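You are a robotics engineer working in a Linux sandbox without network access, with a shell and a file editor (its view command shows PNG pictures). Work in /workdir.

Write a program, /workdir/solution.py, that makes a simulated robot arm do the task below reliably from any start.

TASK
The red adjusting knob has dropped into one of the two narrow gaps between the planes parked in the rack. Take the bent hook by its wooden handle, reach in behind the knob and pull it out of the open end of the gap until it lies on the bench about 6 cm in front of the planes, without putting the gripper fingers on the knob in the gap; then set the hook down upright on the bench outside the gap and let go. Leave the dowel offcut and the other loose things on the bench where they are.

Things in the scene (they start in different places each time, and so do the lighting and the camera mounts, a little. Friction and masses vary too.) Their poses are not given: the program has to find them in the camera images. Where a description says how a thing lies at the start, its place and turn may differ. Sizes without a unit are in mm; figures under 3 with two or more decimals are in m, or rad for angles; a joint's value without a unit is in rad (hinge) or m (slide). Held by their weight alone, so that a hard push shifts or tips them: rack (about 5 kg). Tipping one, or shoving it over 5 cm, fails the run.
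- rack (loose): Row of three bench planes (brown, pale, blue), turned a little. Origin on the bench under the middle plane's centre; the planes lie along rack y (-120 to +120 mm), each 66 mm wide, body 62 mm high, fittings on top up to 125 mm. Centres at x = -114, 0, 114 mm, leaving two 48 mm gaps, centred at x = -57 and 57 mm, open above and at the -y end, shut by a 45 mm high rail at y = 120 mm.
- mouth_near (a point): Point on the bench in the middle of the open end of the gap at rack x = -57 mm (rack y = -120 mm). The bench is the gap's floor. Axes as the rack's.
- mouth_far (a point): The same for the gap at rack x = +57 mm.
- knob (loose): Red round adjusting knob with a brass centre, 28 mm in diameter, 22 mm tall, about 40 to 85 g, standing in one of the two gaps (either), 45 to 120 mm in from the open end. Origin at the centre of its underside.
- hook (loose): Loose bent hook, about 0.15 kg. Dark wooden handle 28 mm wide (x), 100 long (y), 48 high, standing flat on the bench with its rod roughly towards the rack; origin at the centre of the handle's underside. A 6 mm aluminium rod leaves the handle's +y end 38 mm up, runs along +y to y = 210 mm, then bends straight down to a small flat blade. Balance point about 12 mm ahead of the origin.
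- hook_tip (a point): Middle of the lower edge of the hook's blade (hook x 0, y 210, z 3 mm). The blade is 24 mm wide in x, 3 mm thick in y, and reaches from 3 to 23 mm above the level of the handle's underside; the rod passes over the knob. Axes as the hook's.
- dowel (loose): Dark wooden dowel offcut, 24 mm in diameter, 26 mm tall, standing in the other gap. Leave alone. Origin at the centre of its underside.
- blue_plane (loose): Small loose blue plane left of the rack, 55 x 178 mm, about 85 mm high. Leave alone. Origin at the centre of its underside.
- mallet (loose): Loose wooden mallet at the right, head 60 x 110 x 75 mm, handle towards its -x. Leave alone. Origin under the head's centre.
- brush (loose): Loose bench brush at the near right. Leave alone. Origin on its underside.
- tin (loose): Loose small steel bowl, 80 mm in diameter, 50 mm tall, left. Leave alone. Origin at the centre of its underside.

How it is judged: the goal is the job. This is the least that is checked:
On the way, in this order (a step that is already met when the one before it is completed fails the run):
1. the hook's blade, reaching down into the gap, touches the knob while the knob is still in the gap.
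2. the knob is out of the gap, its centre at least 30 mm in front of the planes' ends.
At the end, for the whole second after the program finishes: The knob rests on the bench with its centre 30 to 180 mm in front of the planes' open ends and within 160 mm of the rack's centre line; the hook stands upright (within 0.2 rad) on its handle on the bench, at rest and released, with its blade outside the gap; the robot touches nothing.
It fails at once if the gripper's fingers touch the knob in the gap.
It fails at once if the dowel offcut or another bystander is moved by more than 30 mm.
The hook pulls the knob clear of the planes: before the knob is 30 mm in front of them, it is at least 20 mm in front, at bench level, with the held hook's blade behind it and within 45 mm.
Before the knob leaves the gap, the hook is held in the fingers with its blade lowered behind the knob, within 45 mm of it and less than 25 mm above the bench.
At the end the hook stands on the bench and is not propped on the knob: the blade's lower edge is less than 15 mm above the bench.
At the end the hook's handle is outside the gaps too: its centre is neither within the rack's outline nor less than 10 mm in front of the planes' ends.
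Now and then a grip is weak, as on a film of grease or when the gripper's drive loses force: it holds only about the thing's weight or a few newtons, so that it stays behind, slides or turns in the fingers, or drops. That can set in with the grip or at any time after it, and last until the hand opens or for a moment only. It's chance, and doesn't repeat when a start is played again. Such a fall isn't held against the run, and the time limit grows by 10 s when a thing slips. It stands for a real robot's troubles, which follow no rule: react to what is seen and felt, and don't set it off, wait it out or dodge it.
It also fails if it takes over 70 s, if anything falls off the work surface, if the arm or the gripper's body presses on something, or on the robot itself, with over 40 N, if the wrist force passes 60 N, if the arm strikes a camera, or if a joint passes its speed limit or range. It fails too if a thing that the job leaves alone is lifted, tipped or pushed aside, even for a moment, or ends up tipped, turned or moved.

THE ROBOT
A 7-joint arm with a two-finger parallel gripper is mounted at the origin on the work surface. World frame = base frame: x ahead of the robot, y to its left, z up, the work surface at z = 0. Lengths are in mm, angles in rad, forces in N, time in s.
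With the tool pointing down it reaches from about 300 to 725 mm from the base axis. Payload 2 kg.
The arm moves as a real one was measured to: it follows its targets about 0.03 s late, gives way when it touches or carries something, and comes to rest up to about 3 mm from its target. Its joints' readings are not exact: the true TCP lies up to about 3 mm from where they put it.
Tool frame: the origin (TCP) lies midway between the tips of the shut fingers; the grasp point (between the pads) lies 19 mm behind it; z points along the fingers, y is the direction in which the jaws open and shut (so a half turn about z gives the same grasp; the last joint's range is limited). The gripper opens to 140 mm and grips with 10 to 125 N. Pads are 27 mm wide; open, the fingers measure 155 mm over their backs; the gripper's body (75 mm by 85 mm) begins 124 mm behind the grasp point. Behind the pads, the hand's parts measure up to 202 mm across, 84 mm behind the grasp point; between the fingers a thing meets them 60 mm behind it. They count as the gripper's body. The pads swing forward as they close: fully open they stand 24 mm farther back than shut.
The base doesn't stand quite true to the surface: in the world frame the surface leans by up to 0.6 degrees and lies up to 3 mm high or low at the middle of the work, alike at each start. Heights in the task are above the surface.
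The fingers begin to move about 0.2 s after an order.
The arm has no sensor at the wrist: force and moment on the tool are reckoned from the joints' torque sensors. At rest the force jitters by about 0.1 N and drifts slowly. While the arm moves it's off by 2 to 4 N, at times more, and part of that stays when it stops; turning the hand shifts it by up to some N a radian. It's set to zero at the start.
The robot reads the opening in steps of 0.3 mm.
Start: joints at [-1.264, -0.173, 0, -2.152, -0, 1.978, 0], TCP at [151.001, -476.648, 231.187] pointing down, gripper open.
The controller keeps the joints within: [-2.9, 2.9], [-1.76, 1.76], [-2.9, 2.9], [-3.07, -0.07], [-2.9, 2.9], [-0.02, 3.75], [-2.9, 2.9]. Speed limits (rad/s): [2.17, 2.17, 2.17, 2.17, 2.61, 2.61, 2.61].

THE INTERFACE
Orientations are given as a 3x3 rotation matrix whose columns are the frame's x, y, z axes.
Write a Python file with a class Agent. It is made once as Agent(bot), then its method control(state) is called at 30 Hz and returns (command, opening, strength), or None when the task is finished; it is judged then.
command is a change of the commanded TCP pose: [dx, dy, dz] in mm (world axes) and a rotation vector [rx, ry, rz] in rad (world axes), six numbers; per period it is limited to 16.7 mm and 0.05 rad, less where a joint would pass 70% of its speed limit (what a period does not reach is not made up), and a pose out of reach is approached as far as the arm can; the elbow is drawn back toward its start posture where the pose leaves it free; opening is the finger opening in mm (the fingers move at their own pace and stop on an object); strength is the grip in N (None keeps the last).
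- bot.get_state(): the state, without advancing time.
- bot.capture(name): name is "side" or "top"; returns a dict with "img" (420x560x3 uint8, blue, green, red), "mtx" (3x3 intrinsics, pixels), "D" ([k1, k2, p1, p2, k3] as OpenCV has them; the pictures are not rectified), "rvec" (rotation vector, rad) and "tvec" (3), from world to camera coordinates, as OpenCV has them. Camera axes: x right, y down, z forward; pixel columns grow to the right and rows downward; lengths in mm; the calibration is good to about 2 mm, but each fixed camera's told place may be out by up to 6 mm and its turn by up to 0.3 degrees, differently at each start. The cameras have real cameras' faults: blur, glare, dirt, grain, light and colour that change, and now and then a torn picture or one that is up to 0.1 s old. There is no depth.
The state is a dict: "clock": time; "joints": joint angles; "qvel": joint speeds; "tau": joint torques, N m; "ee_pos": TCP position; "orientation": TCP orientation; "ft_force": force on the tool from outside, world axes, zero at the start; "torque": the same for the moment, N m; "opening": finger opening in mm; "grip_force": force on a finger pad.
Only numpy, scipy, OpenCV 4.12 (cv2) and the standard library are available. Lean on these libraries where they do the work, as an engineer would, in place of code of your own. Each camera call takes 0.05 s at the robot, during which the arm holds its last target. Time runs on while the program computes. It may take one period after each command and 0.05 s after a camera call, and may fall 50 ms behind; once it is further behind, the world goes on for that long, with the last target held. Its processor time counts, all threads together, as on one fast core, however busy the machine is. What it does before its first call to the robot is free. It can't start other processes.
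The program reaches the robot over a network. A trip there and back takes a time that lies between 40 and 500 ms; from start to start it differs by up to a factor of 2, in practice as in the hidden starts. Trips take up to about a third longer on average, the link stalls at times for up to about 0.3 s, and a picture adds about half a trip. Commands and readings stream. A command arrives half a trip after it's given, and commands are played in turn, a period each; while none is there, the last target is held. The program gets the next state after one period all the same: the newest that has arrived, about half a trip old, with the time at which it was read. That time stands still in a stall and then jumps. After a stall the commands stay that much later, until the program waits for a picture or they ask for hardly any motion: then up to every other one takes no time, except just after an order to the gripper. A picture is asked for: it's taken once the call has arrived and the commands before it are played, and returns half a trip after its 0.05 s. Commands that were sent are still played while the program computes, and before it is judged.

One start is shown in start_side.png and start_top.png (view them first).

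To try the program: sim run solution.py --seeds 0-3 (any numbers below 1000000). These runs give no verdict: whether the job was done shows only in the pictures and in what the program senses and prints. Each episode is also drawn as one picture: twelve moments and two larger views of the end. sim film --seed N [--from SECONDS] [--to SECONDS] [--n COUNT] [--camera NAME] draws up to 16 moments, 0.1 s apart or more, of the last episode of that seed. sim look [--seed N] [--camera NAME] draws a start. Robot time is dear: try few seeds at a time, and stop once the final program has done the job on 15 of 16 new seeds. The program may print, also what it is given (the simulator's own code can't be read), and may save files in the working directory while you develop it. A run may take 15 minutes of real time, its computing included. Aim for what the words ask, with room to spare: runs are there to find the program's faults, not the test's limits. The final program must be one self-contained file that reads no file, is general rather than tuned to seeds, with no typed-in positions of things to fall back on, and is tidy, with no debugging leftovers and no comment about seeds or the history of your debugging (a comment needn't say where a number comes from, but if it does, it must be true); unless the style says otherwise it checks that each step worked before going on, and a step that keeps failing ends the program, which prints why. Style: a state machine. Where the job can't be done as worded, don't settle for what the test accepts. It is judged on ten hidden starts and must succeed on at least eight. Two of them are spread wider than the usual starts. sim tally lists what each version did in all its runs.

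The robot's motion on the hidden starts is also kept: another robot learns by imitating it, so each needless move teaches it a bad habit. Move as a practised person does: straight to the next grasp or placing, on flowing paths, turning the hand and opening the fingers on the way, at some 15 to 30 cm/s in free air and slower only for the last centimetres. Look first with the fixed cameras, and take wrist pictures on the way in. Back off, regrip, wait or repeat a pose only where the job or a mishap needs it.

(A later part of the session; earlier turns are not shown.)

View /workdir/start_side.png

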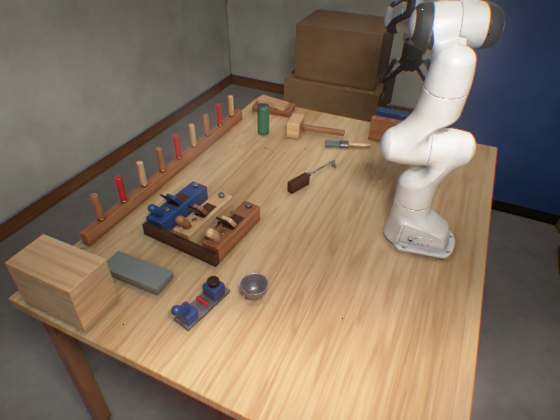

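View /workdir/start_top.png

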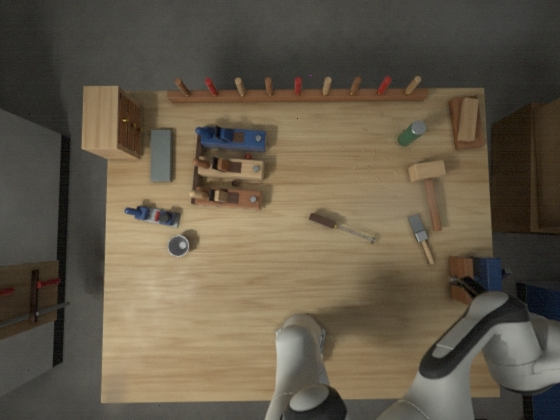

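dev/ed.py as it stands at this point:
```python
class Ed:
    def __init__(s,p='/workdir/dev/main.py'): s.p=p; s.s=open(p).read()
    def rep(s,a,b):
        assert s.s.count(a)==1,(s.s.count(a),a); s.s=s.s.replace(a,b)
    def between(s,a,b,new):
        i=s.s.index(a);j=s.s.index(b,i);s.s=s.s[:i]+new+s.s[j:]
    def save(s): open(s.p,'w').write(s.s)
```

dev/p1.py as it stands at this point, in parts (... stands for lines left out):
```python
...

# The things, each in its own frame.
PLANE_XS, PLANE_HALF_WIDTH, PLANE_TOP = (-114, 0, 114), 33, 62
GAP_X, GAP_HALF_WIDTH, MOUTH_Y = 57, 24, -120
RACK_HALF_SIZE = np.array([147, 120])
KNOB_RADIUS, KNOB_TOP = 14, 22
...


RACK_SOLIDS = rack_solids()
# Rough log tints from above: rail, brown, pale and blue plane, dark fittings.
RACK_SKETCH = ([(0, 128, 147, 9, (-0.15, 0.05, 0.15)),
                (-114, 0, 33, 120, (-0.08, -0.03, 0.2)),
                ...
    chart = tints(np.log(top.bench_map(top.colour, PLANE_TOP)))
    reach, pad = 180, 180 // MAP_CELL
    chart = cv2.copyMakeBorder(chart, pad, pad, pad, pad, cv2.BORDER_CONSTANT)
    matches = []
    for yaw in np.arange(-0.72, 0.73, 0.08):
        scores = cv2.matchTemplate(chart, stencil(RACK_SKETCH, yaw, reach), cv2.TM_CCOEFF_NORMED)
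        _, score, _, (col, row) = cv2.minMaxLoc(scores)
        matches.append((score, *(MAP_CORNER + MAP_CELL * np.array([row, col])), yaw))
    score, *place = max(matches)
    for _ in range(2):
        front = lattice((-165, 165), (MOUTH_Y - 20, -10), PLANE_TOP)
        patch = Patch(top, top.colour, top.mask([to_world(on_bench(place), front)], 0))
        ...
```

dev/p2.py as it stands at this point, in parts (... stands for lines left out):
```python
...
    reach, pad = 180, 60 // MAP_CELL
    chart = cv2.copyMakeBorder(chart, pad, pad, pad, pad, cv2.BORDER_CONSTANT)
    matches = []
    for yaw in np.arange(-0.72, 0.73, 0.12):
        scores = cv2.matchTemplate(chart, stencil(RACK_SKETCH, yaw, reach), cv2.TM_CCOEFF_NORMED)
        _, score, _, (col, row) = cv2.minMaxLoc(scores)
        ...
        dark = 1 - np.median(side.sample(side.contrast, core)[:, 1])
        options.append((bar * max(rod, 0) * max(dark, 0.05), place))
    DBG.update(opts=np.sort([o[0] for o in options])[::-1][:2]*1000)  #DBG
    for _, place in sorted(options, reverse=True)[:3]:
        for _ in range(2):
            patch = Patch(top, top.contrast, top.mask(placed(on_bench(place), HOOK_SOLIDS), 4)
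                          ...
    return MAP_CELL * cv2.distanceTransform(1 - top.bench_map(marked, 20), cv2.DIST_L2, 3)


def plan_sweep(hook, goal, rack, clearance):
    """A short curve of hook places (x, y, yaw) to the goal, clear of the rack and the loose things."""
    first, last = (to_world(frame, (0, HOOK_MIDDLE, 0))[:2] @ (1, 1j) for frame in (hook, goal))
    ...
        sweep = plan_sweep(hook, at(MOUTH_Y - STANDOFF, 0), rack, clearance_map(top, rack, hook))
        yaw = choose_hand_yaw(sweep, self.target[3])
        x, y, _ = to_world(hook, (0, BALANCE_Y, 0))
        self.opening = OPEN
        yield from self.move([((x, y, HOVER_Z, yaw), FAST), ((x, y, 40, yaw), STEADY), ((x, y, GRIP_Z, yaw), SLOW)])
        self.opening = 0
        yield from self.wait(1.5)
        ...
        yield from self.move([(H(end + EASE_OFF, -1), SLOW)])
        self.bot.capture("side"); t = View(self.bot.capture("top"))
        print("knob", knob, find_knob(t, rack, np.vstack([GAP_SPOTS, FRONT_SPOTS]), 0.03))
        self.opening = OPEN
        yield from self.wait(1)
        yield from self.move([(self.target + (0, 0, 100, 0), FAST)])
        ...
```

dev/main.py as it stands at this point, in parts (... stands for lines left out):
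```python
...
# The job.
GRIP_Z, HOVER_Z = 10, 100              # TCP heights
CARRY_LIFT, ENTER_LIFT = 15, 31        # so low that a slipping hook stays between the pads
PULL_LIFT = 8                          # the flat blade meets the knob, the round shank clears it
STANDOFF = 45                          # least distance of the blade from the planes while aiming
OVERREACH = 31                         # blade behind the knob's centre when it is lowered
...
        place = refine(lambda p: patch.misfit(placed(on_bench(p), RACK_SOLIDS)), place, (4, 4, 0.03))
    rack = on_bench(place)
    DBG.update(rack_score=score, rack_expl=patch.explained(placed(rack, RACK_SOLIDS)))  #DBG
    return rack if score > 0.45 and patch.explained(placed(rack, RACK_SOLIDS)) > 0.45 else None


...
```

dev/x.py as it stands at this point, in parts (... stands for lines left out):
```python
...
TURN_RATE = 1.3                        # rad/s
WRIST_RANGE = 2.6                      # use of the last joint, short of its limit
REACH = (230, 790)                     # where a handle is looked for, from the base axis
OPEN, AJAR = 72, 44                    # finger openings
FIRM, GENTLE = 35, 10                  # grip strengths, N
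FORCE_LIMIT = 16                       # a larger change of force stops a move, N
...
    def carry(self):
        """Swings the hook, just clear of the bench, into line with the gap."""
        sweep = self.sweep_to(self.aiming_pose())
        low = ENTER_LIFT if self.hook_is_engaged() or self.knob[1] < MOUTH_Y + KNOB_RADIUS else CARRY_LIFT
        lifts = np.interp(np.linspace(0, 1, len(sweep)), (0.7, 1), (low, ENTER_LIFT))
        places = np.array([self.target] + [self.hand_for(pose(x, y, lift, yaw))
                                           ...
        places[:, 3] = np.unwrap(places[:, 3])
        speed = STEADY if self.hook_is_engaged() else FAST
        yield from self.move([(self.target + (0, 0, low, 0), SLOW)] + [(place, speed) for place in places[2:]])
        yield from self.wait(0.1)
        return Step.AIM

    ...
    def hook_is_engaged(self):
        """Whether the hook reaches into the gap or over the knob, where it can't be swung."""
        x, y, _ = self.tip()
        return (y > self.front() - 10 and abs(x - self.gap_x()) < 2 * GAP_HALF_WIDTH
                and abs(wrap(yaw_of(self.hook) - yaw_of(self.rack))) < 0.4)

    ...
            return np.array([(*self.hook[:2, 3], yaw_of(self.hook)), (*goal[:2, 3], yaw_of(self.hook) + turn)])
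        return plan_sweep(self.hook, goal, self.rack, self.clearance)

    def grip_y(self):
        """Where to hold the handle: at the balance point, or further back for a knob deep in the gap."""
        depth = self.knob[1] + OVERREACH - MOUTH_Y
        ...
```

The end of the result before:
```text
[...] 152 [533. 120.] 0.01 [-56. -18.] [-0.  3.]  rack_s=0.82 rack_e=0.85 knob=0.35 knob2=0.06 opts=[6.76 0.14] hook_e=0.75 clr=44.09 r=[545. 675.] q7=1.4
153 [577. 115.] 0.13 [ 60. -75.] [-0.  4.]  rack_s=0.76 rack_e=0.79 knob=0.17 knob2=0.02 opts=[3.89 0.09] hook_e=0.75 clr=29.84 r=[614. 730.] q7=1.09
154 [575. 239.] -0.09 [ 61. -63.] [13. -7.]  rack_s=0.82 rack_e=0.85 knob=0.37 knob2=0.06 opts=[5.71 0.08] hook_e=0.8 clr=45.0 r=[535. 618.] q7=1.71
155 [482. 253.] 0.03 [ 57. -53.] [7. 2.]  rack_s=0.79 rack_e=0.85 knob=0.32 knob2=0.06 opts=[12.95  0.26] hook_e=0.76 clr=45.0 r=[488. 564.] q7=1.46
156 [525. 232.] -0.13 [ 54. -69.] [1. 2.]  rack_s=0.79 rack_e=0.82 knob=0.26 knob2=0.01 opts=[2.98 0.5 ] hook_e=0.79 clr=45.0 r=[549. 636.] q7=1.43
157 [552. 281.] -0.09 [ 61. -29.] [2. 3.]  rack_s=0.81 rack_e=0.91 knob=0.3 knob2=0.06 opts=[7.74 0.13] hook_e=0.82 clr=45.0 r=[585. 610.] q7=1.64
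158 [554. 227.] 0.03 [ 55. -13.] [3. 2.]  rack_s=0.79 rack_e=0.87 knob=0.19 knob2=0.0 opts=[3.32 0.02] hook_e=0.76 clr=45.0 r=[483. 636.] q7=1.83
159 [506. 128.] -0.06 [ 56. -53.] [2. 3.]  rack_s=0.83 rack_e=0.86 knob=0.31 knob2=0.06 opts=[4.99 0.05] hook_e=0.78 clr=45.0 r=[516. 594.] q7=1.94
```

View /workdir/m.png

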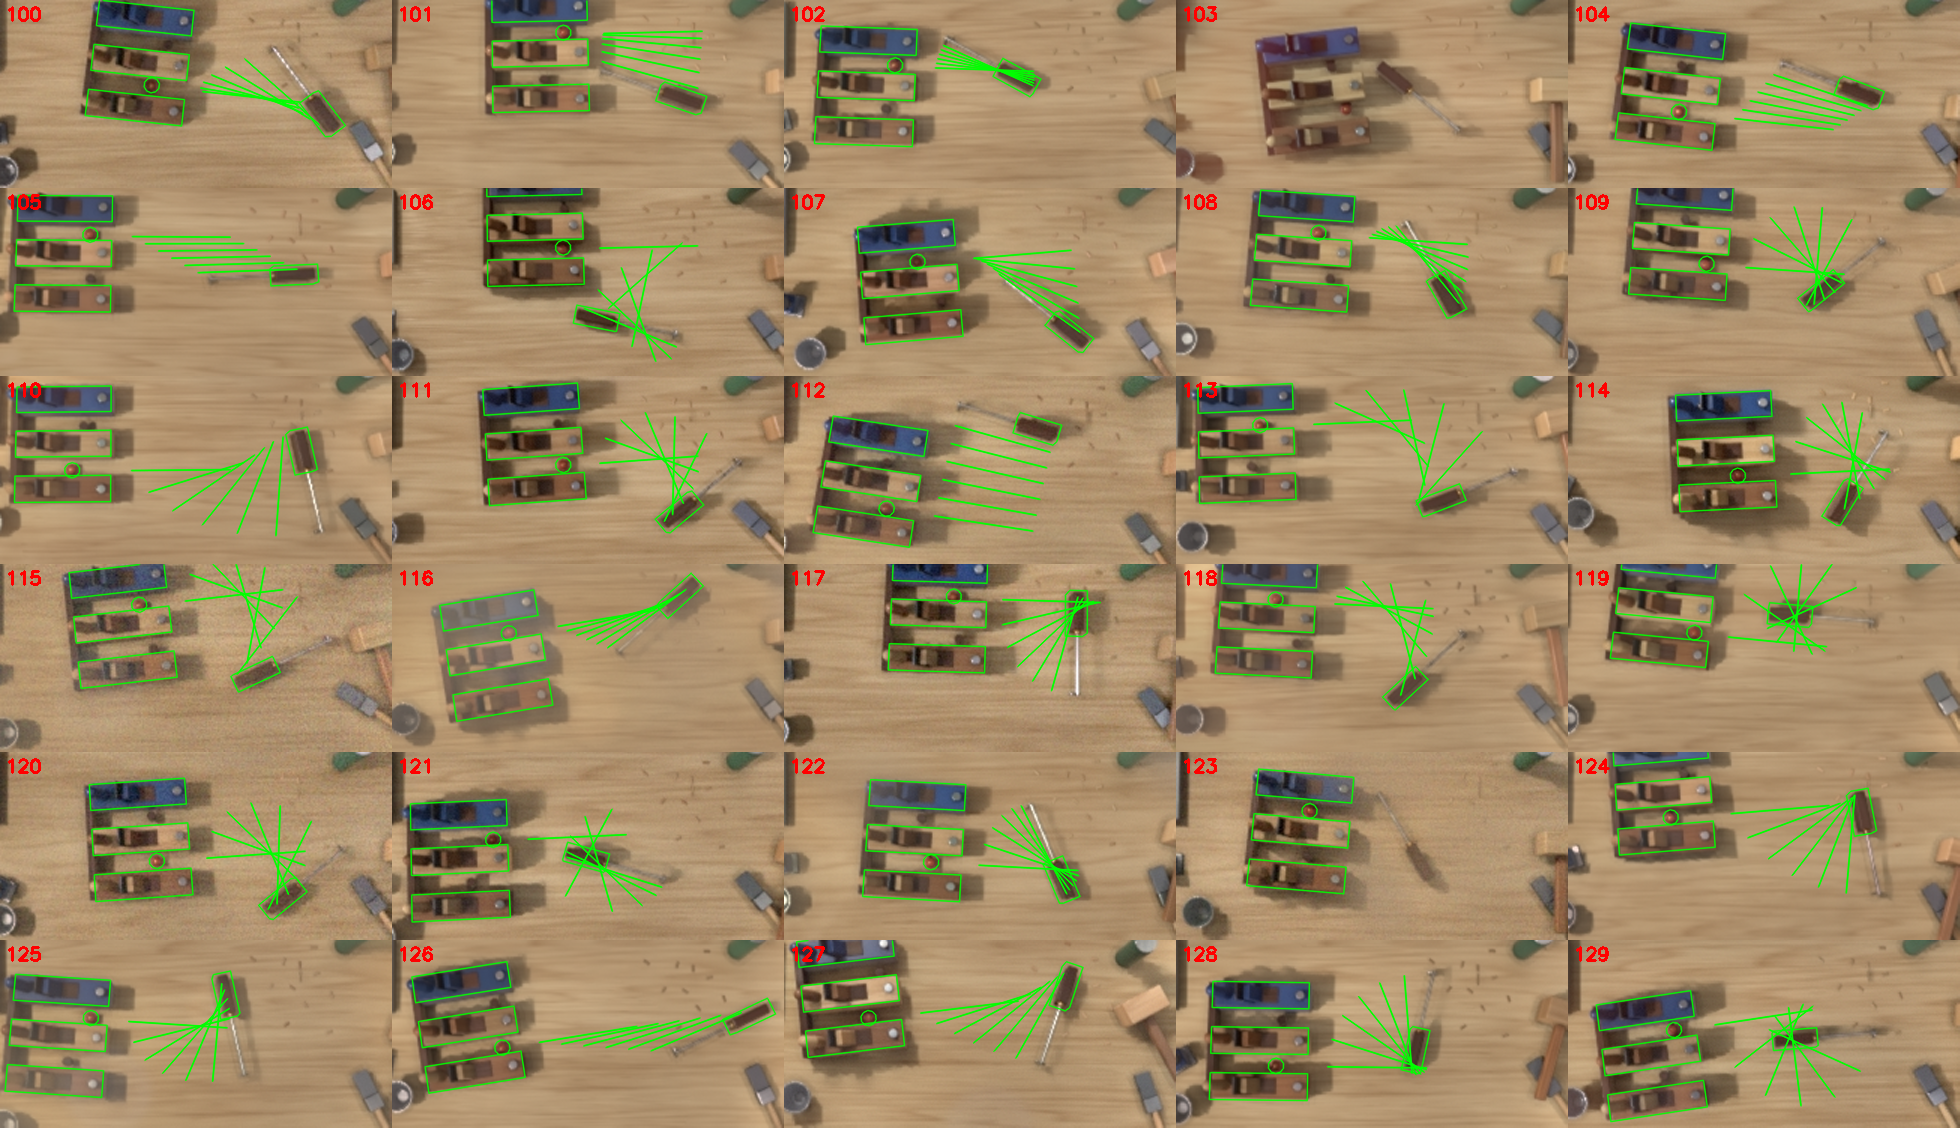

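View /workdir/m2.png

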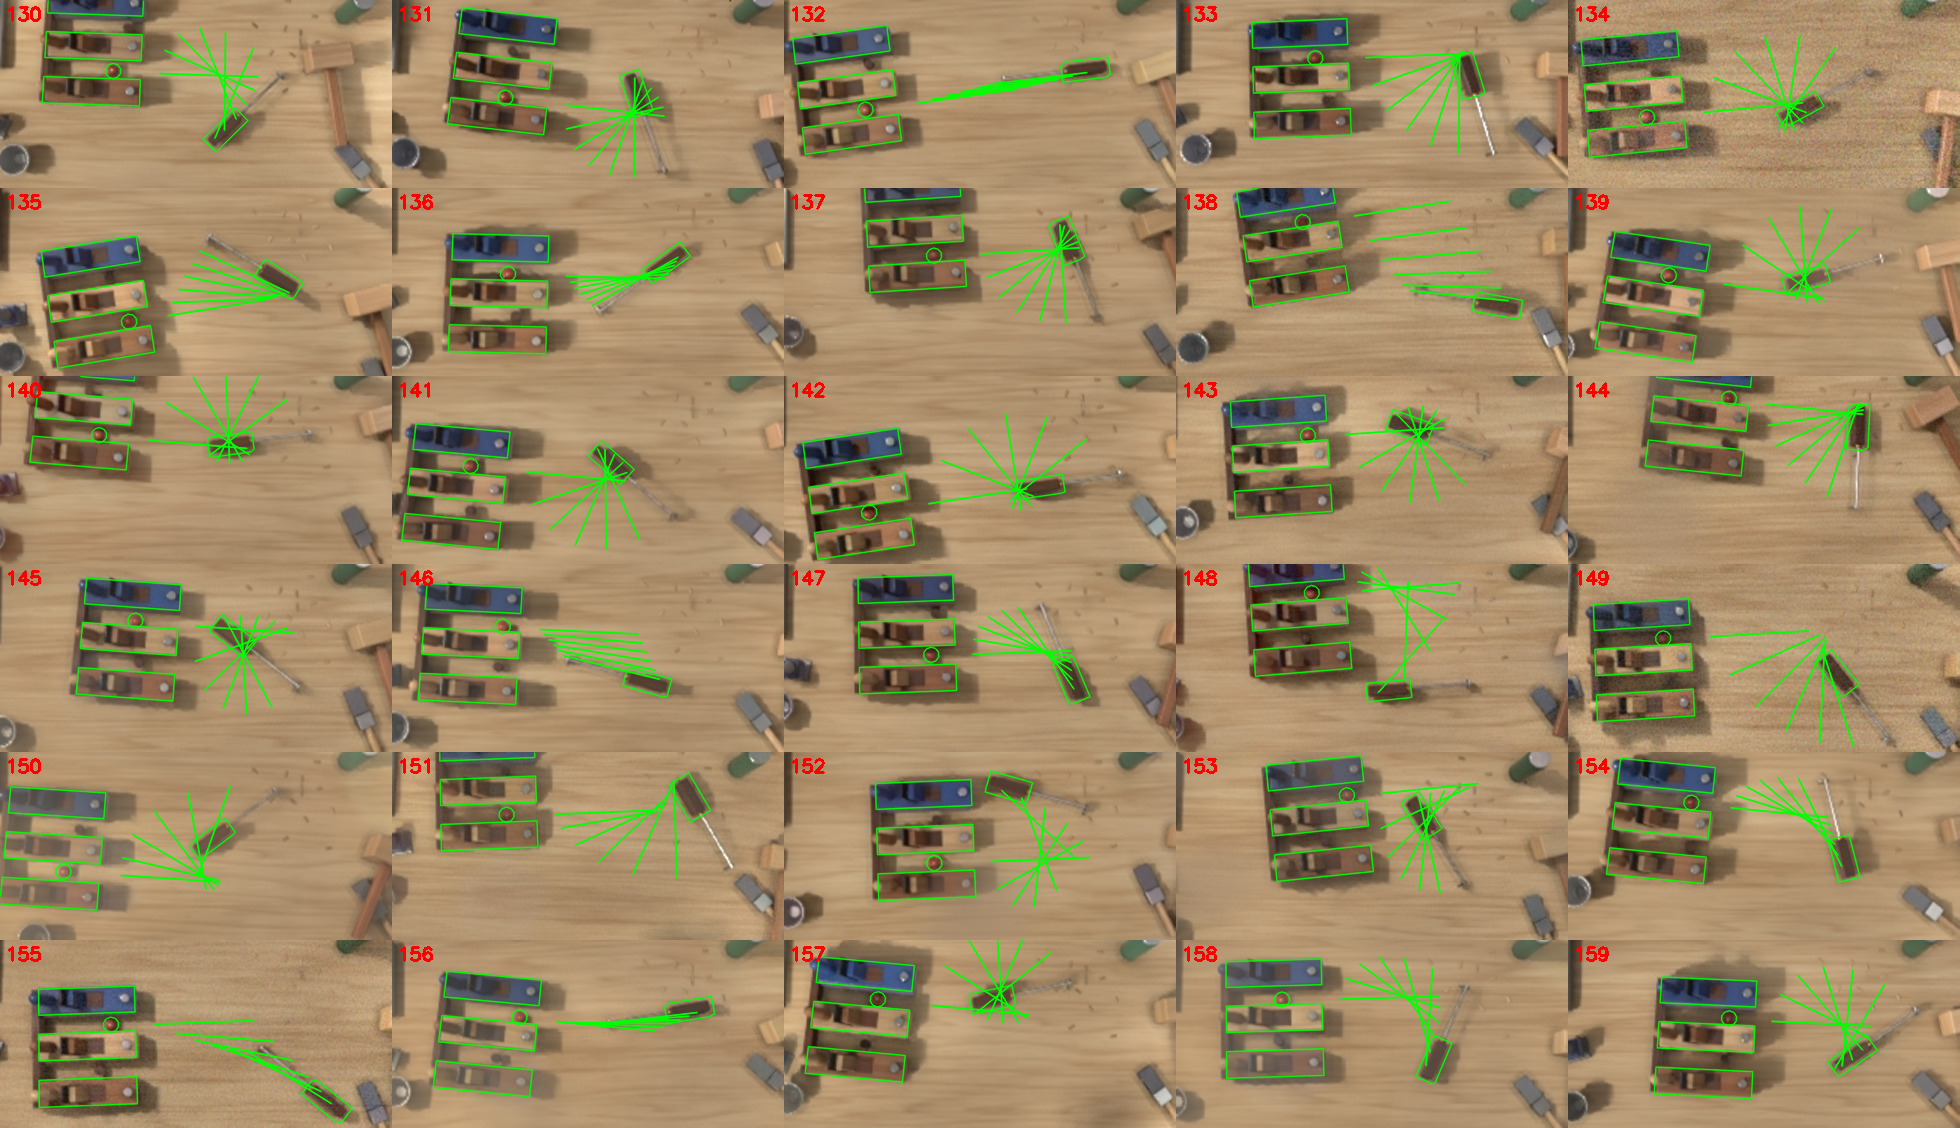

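```bash
cd /workdir/dev; python3 - <<'E'
from ed import Ed
e=Ed()
e.between("# Rough log tints","    matches = []",'''# Rough log tints from above: shade, rail, brown, pale and blue plane, dark fittings, steel buttons.
RACK_SKETCH = ([(0, 0, 147, 120, (-0.04, 0, 0)),
                (0, 128, 147, 9, (-0.17, 0.05, 0.15)),
                (-114, 0, 33, 120, (-0.09, -0.03, 0.17)),
                (0, 0, 33, 120, (0.01, 0, 0.05)),
                (114, 0, 33, 120, (-0.13, 0.5, -0.3))]
               + [(x, 35, 17, 77, (-0.17, 0.03, 0.15)) for x in PLANE_XS[:2]]
               + [(x, -96, 10, 10, (0, 0.2, -0.1)) for x in PLANE_XS])


def detail(chart):
    """A map's local structure, with strong colours subdued so that tinted light matters little."""
    return np.tanh((chart - cv2.GaussianBlur(chart, (0, 0), 30 / MAP_CELL)) * np.float32((15, 8, 8)))


def find_rack(top):
    """The rack's pose from the top picture, or None."""
    chart = detail(tints(np.log(top.bench_map(top.colour, PLANE_TOP))))
    reach, pad = 180, 60 // MAP_CELL
    chart = cv2.copyMakeBorder(chart, pad, pad, pad, pad, cv2.BORDER_CONSTANT)
''')
e.rep("stencil(RACK_SKETCH, yaw, reach), cv2","detail(stencil(RACK_SKETCH, yaw, reach)), cv2")
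e.rep("np.arange(-0.72, 0.73, 0.12)","np.arange(-0.63, 0.64, 0.09)")
e.rep("    score, *place = max(matches)\n","        DBG['_s'] = np.maximum(DBG.get('_s', 0), scores)  #DBG\n    score, *place = max(matches)\n    _s = DBG.pop('_s'); cv2.circle(_s, cv2.minMaxLoc(_s)[3], 12, 0, -1); DBG['rack2'] = _s.max()  #DBG\n")
e.rep("score > 0.45 and","score > 0.3 and")
e.rep("count=8","count=24")
e.rep("    for _, place in sorted(options","    DBG['rank'] = np.argmax([o[0] for o in options])  #DBG\n    for _, place in sorted(options")
e.rep("def plan_sweep(",'''def free_room(rack, clearance, points):
    """How near the points come to the rack or a loose thing."""
    cells = (points[:, :2] - MAP_CORNER).T / MAP_CELL
    return min(rack_distance(rack, points).min(), map_coordinates(clearance, cells, order=1).min())


def plan_sweep(''')
e.rep("OPEN, AJAR = 72, 44 ","OPEN, AJAR = 72, 48 ")
e.rep("PULL_LIFT = 8 ","HIGH_LIFT = 145                        # over everything, where there is no room to swing\nPULL_LIFT = 8 ")
e.rep("        self.opening = OPEN\n        yield from self.move([((x, y, HOVER_Z",'''        for self.opening in range(OPEN, AJAR - 1, -4):
            back = self.opening / 2 + 18
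            fingers = lattice((-back, back), self.grip_y() + np.array([-14, 14]), 0)
            if free_room(self.rack, self.clearance, to_world(self.hook, fingers)) > 6:
                break
        yield from self.move([((x, y, HOVER_Z''')
e.between("        for self.opening in range","        yield from self.move([((x, y, HOVER_Z","        self.opening = self.widest_opening()\n")
e.rep("    def grip_y(self):",'''    def is_cramped(self, sweep):
        """Whether a sweep comes close to something, and closer than it is at its ends."""
        room = [free_room(self.rack, self.clearance, to_world(on_bench(place), HOOK_OUTLINE)) for place in sweep]
        return min(room) < min(18, room[0] - 3, room[-1] - 3)

    def widest_opening(self):
        """The opening with which the fingers fit beside the handle."""
        for opening in range(OPEN, AJAR, -4):
            backs = lattice((-opening / 2 - 18, opening / 2 + 18), (-14, 14), 0) + (0, self.grip_y(), 0)
            if free_room(self.rack, self.clearance, to_world(self.hook, backs)) > 6:
                return opening
        return AJAR

    def grip_y(self):''')
e.between("        low = ENTER_LIFT if","        yield from self.wait(0.1)",'''        if self.is_cramped(sweep):
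            first, last = HIGH_LIFT, HIGH_LIFT
        elif self.hook_is_engaged() or self.front() < MOUTH_Y:
            first, last = ENTER_LIFT, ENTER_LIFT
        else:
            first, last = CARRY_LIFT, ENTER_LIFT
        lifts = np.interp(np.linspace(0, 1, len(sweep)), (0.7, 1), (first, last))
        places = np.array([self.hand_for(pose(x, y, lift, yaw)) for (x, y, yaw), lift in zip(sweep, lifts)])
        places[:, 3] = np.unwrap(places[:, 3])
        speed = STEADY if self.hook_is_engaged() else FAST
        yield from self.move([(self.target + (0, 0, min(first, ENTER_LIFT), 0), SLOW),
                              (self.target + (0, 0, first, 0), FAST),
                              *((place, speed) for place in places[1:]),
                              (places[-1] - (0, 0, last - ENTER_LIFT, 0), STEADY)])
''')
e.rep("(y > self.front() - 10 and abs(x - self.gap_x()) < 2 * GAP_HALF_WIDTH","(y > self.front() - 10 and abs(x - self.gap_x()) < GAP_WIDTH")
e.rep("GAP_X, GAP_HALF_WIDTH, MOUTH_Y = 57, 24, -120","GAP_X, GAP_WIDTH, MOUTH_Y = 57, 48, -120")
e.save()
E
cat > t6.py <<'E'
from main import *
r=np.random.default_rng(0);n=0;bad=0;Q=[]
cl=np.full((190,310),200.,'f4')
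while n<300:
    rack=pose(r.uniform(400,660),r.uniform(50,380),0,r.uniform(-.3,.3));h=pose(r.uniform(350,700),r.uniform(-330,-20),0,r.uniform(-3.14,3.14))@pose(y=-80)
    d0=rack_distance(rack,to_world(h,HOOK_OUTLINE)).min()
    if d0<20 or not 300<np.hypot(*h[:2,3])<730: continue
    n+=1;sw=plan_sweep(h,rack@pose(r.choice([-57,57]),-375),rack,cl)
    d=min(rack_distance(rack,to_world(on_bench(p),HOOK_OUTLINE)).min() for p in sw);y=choose_hand_yaw(sw,.306);Q.append(abs(wrist_angle(*(sw+(0,0,y-sw[0,2])).T)).max())
    if d<min(18,d0-3): bad+=1;print(round(d0),round(d),to_local(rack,h[:3,3]).round())
print(bad,max(Q))
E
OPENBLAS_NUM_THREADS=1 python3 t6.py & cd ..;python3 dev/t5.py 100 160 | sed -E 's/clr.*//; s/\[[^a-z]*\] +(r|N)/\1/'; wait
```

```text
0 2.515034281008276
100 rack2=0.34 rack_s=0.6 rack_e=0.87 knob=0.29 knob2=0.07 opts=[10.05  0.14] rank=1 hook_e=0.8 
101 rack2=0.36 rack_s=0.62 rack_e=0.83 knob=0.35 knob2=0.05 opts=[4.58 0.27] rank=0 hook_e=0.76 
102 rack2=0.34 rack_s=0.58 rack_e=0.84 knob=0.27 knob2=0.01 opts=[5.25 0.11] rank=0 hook_e=0.83 
103 rack2=0.24 rack_s=0.44 rack_e=0.79 knob=0.33 knob2=0.16 opts=[5.7  0.67] rank=0 hook_e=0.63 
104 rack2=0.38 rack_s=0.6 rack_e=0.82 knob=0.29 knob2=0.08 opts=[7.63 0.56] rank=0 hook_e=0.82 
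105 rack2=0.39 rack_s=0.57 rack_e=0.82 knob=0.33 knob2=0.0 opts=[2.64 0.38] rank=0 hook_e=0.82 
106 rack2=0.27 rack_s=0.51 rack_e=0.79 knob=0.38 knob2=0.08 opts=[7.45 0.73] rank=0 hook_e=0.78 
107 rack2=0.32 rack_s=0.58 rack_e=0.86 knob=0.32 knob2=0.09 opts=[15.57  0.26] rank=1 hook_e=0.79 
108 rack2=0.37 rack_s=0.6 rack_e=0.83 knob=0.32 knob2=0.04 opts=[12.65  0.17] rank=0 hook_e=0.84 
109 rack2=0.35 rack_s=0.58 rack_e=0.83 knob=0.3 knob2=0.01 opts=[3.54 0.21] rank=0 hook_e=0.7 
110 rack2=0.39 rack_s=0.54 rack_e=0.83 knob=0.27 knob2=0.03 opts=[9.77 0.1 ] rank=3 hook_e=0.83 
111 rack2=0.37 rack_s=0.61 rack_e=0.8 knob=0.37 knob2=0.08 opts=[2.05 0.35] rank=0 hook_e=0.61 
112 rack2=0.34 rack_s=0.55 rack_e=0.84 knob=0.22 knob2=0.04 opts=[4.47 1.05] rank=0 hook_e=0.81 
113 rack2=0.38 rack_s=0.51 rack_e=0.83 knob=0.26 knob2=0.05 opts=[4.  0.6] rank=0 hook_e=0.69 
114 rack2=0.28 rack_s=0.52 rack_e=0.85 knob=0.33 knob2=0.14 opts=[11.06  0.97] rank=0 hook_e=0.78 
115 rack2=0.36 rack_s=0.59 rack_e=0.79 knob=0.25 knob2=0.03 opts=[3.13 0.35] rank=0 hook_e=0.55 
116 rack2=0.29 rack_s=0.46 rack_e=0.78 knob=0.13 knob2=0.0 opts=[1.42 0.04] rank=3 hook_e=0.69 
117 rack2=0.37 rack_s=0.6 rack_e=0.84 knob=0.3 knob2=0.05 opts=[21.92  0.11] rank=0 hook_e=0.84 
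118 rack2=0.39 rack_s=0.61 rack_e=0.8 knob=0.29 knob2=0.04 opts=[1.15 0.2 ] rank=0 hook_e=0.66 
119 rack2=0.33 rack_s=0.59 rack_e=0.85 knob=0.31 knob2=0.05 opts=[5.9  0.76] rank=1 hook_e=0.82 
120 rack2=0.4 rack_s=0.62 rack_e=0.84 knob=0.3 knob2=0.05 opts=[3.47 0.67] rank=0 hook_e=0.61 
121 rack2=0.36 rack_s=0.56 rack_e=0.83 knob=0.37 knob2=0.06 opts=[4.76 0.26] rank=0 hook_e=0.74 
122 rack2=0.41 rack_s=0.6 rack_e=0.82 knob=0.34 knob2=0.01 opts=[14.27  0.18] rank=0 hook_e=0.84 
123 rack2=0.34 rack_s=0.54 rack_e=0.76 knob=0.38 knob2=0.05 opts=[1.79 0.06] rank=9 hook_e=0.69 
124 rack2=0.32 rack_s=0.57 rack_e=0.88 knob=0.27 knob2=0.04 opts=[8.85 0.03] rank=0 hook_e=0.78 
125 rack2=0.4 rack_s=0.55 rack_e=0.85 knob=0.21 knob2=0.0 opts=[7.86 0.19] rank=0 hook_e=0.8 
126 rack2=0.34 rack_s=0.56 rack_e=0.8 knob=0.29 knob2=0.07 opts=[1.41 0.31] rank=0 hook_e=0.84 
127 rack2=0.27 rack_s=0.41 rack_e=0.88 knob=0.19 knob2=0.03 opts=[1.08 0.17] rank=0 hook_e=0.8 
128 rack2=0.33 rack_s=0.56 rack_e=0.83 knob=0.26 knob2=0.07 opts=[3.7  0.16] rank=0 hook_e=0.74 
129 rack2=0.34 rack_s=0.49 rack_e=0.78 knob=0.36 knob2=0.05 opts=[5.94 0.57] rank=0 hook_e=0.75 
130 rack2=0.34 rack_s=0.57 rack_e=0.77 knob=0.31 knob2=0.07 opts=[0.75 0.31] rank=0 hook_e=0.63 
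131 rack2=0.38 rack_s=0.61 rack_e=0.84 knob=0.33 knob2=0.03 opts=[8.44 0.24] rank=0 hook_e=0.72 
132 rack2=0.32 rack_s=0.51 rack_e=0.87 knob=0.26 knob2=0.05 opts=[8.07 1.18] rank=0 hook_e=0.85 
133 rack2=0.37 rack_s=0.6 rack_e=0.84 knob=0.35 knob2=0.03 opts=[21.04  0.24] rank=0 hook_e=0.81 
134 rack2=0.32 rack_s=0.49 rack_e=0.79 knob=0.27 knob2=0.07 opts=[3.62 0.13] rank=0 hook_e=0.53 
135 rack2=0.31 rack_s=0.56 rack_e=0.87 knob=0.32 knob2=0.04 opts=[7.05 0.29] rank=1 hook_e=0.79 
136 rack2=0.35 rack_s=0.57 rack_e=0.85 knob=0.35 knob2=0.04 opts=[4.54 0.5 ] rank=0 hook_e=0.82 
137 rack2=0.27 rack_s=0.45 rack_e=0.84 knob=0.2 knob2=0.01 opts=[3.73 0.16] rank=0 hook_e=0.78 
138 rack2=0.32 rack_s=0.57 rack_e=0.87 knob=0.3 knob2=0.02 opts=[2.06 0.15] rank=1 hook_e=0.74 
139 rack2=0.32 rack_s=0.56 rack_e=0.81 knob=0.32 knob2=0.03 opts=[3.11 0.53] rank=1 hook_e=0.73 
140 rack2=0.23 rack_s=0.43 rack_e=0.79 knob=0.31 knob2=0.05 opts=[5.42 0.72] rank=1 hook_e=0.8 
141 rack2=0.42 rack_s=0.61 rack_e=0.81 knob=0.34 knob2=0.05 opts=[6.28 0.44] rank=0 hook_e=0.72 
142 rack2=0.3 rack_s=0.49 rack_e=0.84 knob=0.34 knob2=0.12 opts=[6.41 0.5 ] rank=0 hook_e=0.72 
143 rack2=0.32 rack_s=0.56 rack_e=0.82 knob=0.35 knob2=0.04 opts=[5.2  0.19] rank=0 hook_e=0.79 
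144 rack2=0.4 rack_s=0.56 rack_e=0.83 knob=0.34 knob2=0.06 opts=[21.69  2.16] rank=0 hook_e=0.82 
145 rack2=0.37 rack_s=0.63 rack_e=0.88 knob=0.31 knob2=0.04 opts=[7.06 0.04] rank=1 hook_e=0.81 
146 rack2=0.41 rack_s=0.6 rack_e=0.83 knob=0.3 knob2=0.03 opts=[5.31 0.96] rank=0 hook_e=0.8 
147 rack2=0.32 rack_s=0.58 rack_e=0.81 knob=0.34 knob2=0.08 opts=[8.8  0.14] rank=0 hook_e=0.83 
148 rack2=0.22 rack_s=0.41 rack_e=0.84 knob=0.35 knob2=0.09 opts=[5.45 0.54] rank=1 hook_e=0.64 
149 rack2=0.28 rack_s=0.49 rack_e=0.83 knob=0.3 knob2=0.04 opts=[9.87 0.63] rank=0 hook_e=0.72 
150 rack2=0.44 rack_s=0.56 rack_e=0.81 knob=0.12 knob2=0.0 opts=[1.64 0.09] rank=2 hook_e=0.71 
151 rack2=0.32 rack_s=0.57 rack_e=0.87 knob=0.2 knob2=0.01 opts=[7.58 0.25] rank=2 hook_e=0.86 
152 rack2=0.37 rack_s=0.65 rack_e=0.85 knob=0.35 knob2=0.06 opts=[6.76 0.14] rank=0 hook_e=0.75 
153 rack2=0.29 rack_s=0.49 rack_e=0.79 knob=0.17 knob2=0.02 opts=[3.89 0.09] rank=0 hook_e=0.75 
154 rack2=0.33 rack_s=0.58 rack_e=0.85 knob=0.37 knob2=0.06 opts=[5.71 0.56] rank=1 hook_e=0.8 
155 rack2=0.32 rack_s=0.51 rack_e=0.85 knob=0.32 knob2=0.06 opts=[12.95  2.09] rank=0 hook_e=0.76 
156 rack2=0.39 rack_s=0.58 rack_e=0.82 knob=0.26 knob2=0.01 opts=[2.98 0.5 ] rank=0 hook_e=0.79 
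157 rack2=0.31 rack_s=0.57 rack_e=0.91 knob=0.3 knob2=0.06 opts=[7.74 0.61] rank=0 hook_e=0.82 
158 rack2=0.34 rack_s=0.55 rack_e=0.87 knob=0.19 knob2=0.0 opts=[3.32 0.21] rank=0 hook_e=0.76 
159 rack2=0.35 rack_s=0.6 rack_e=0.86 knob=0.31 knob2=0.06 opts=[4.99 0.72] rank=0 hook_e=0.78
```

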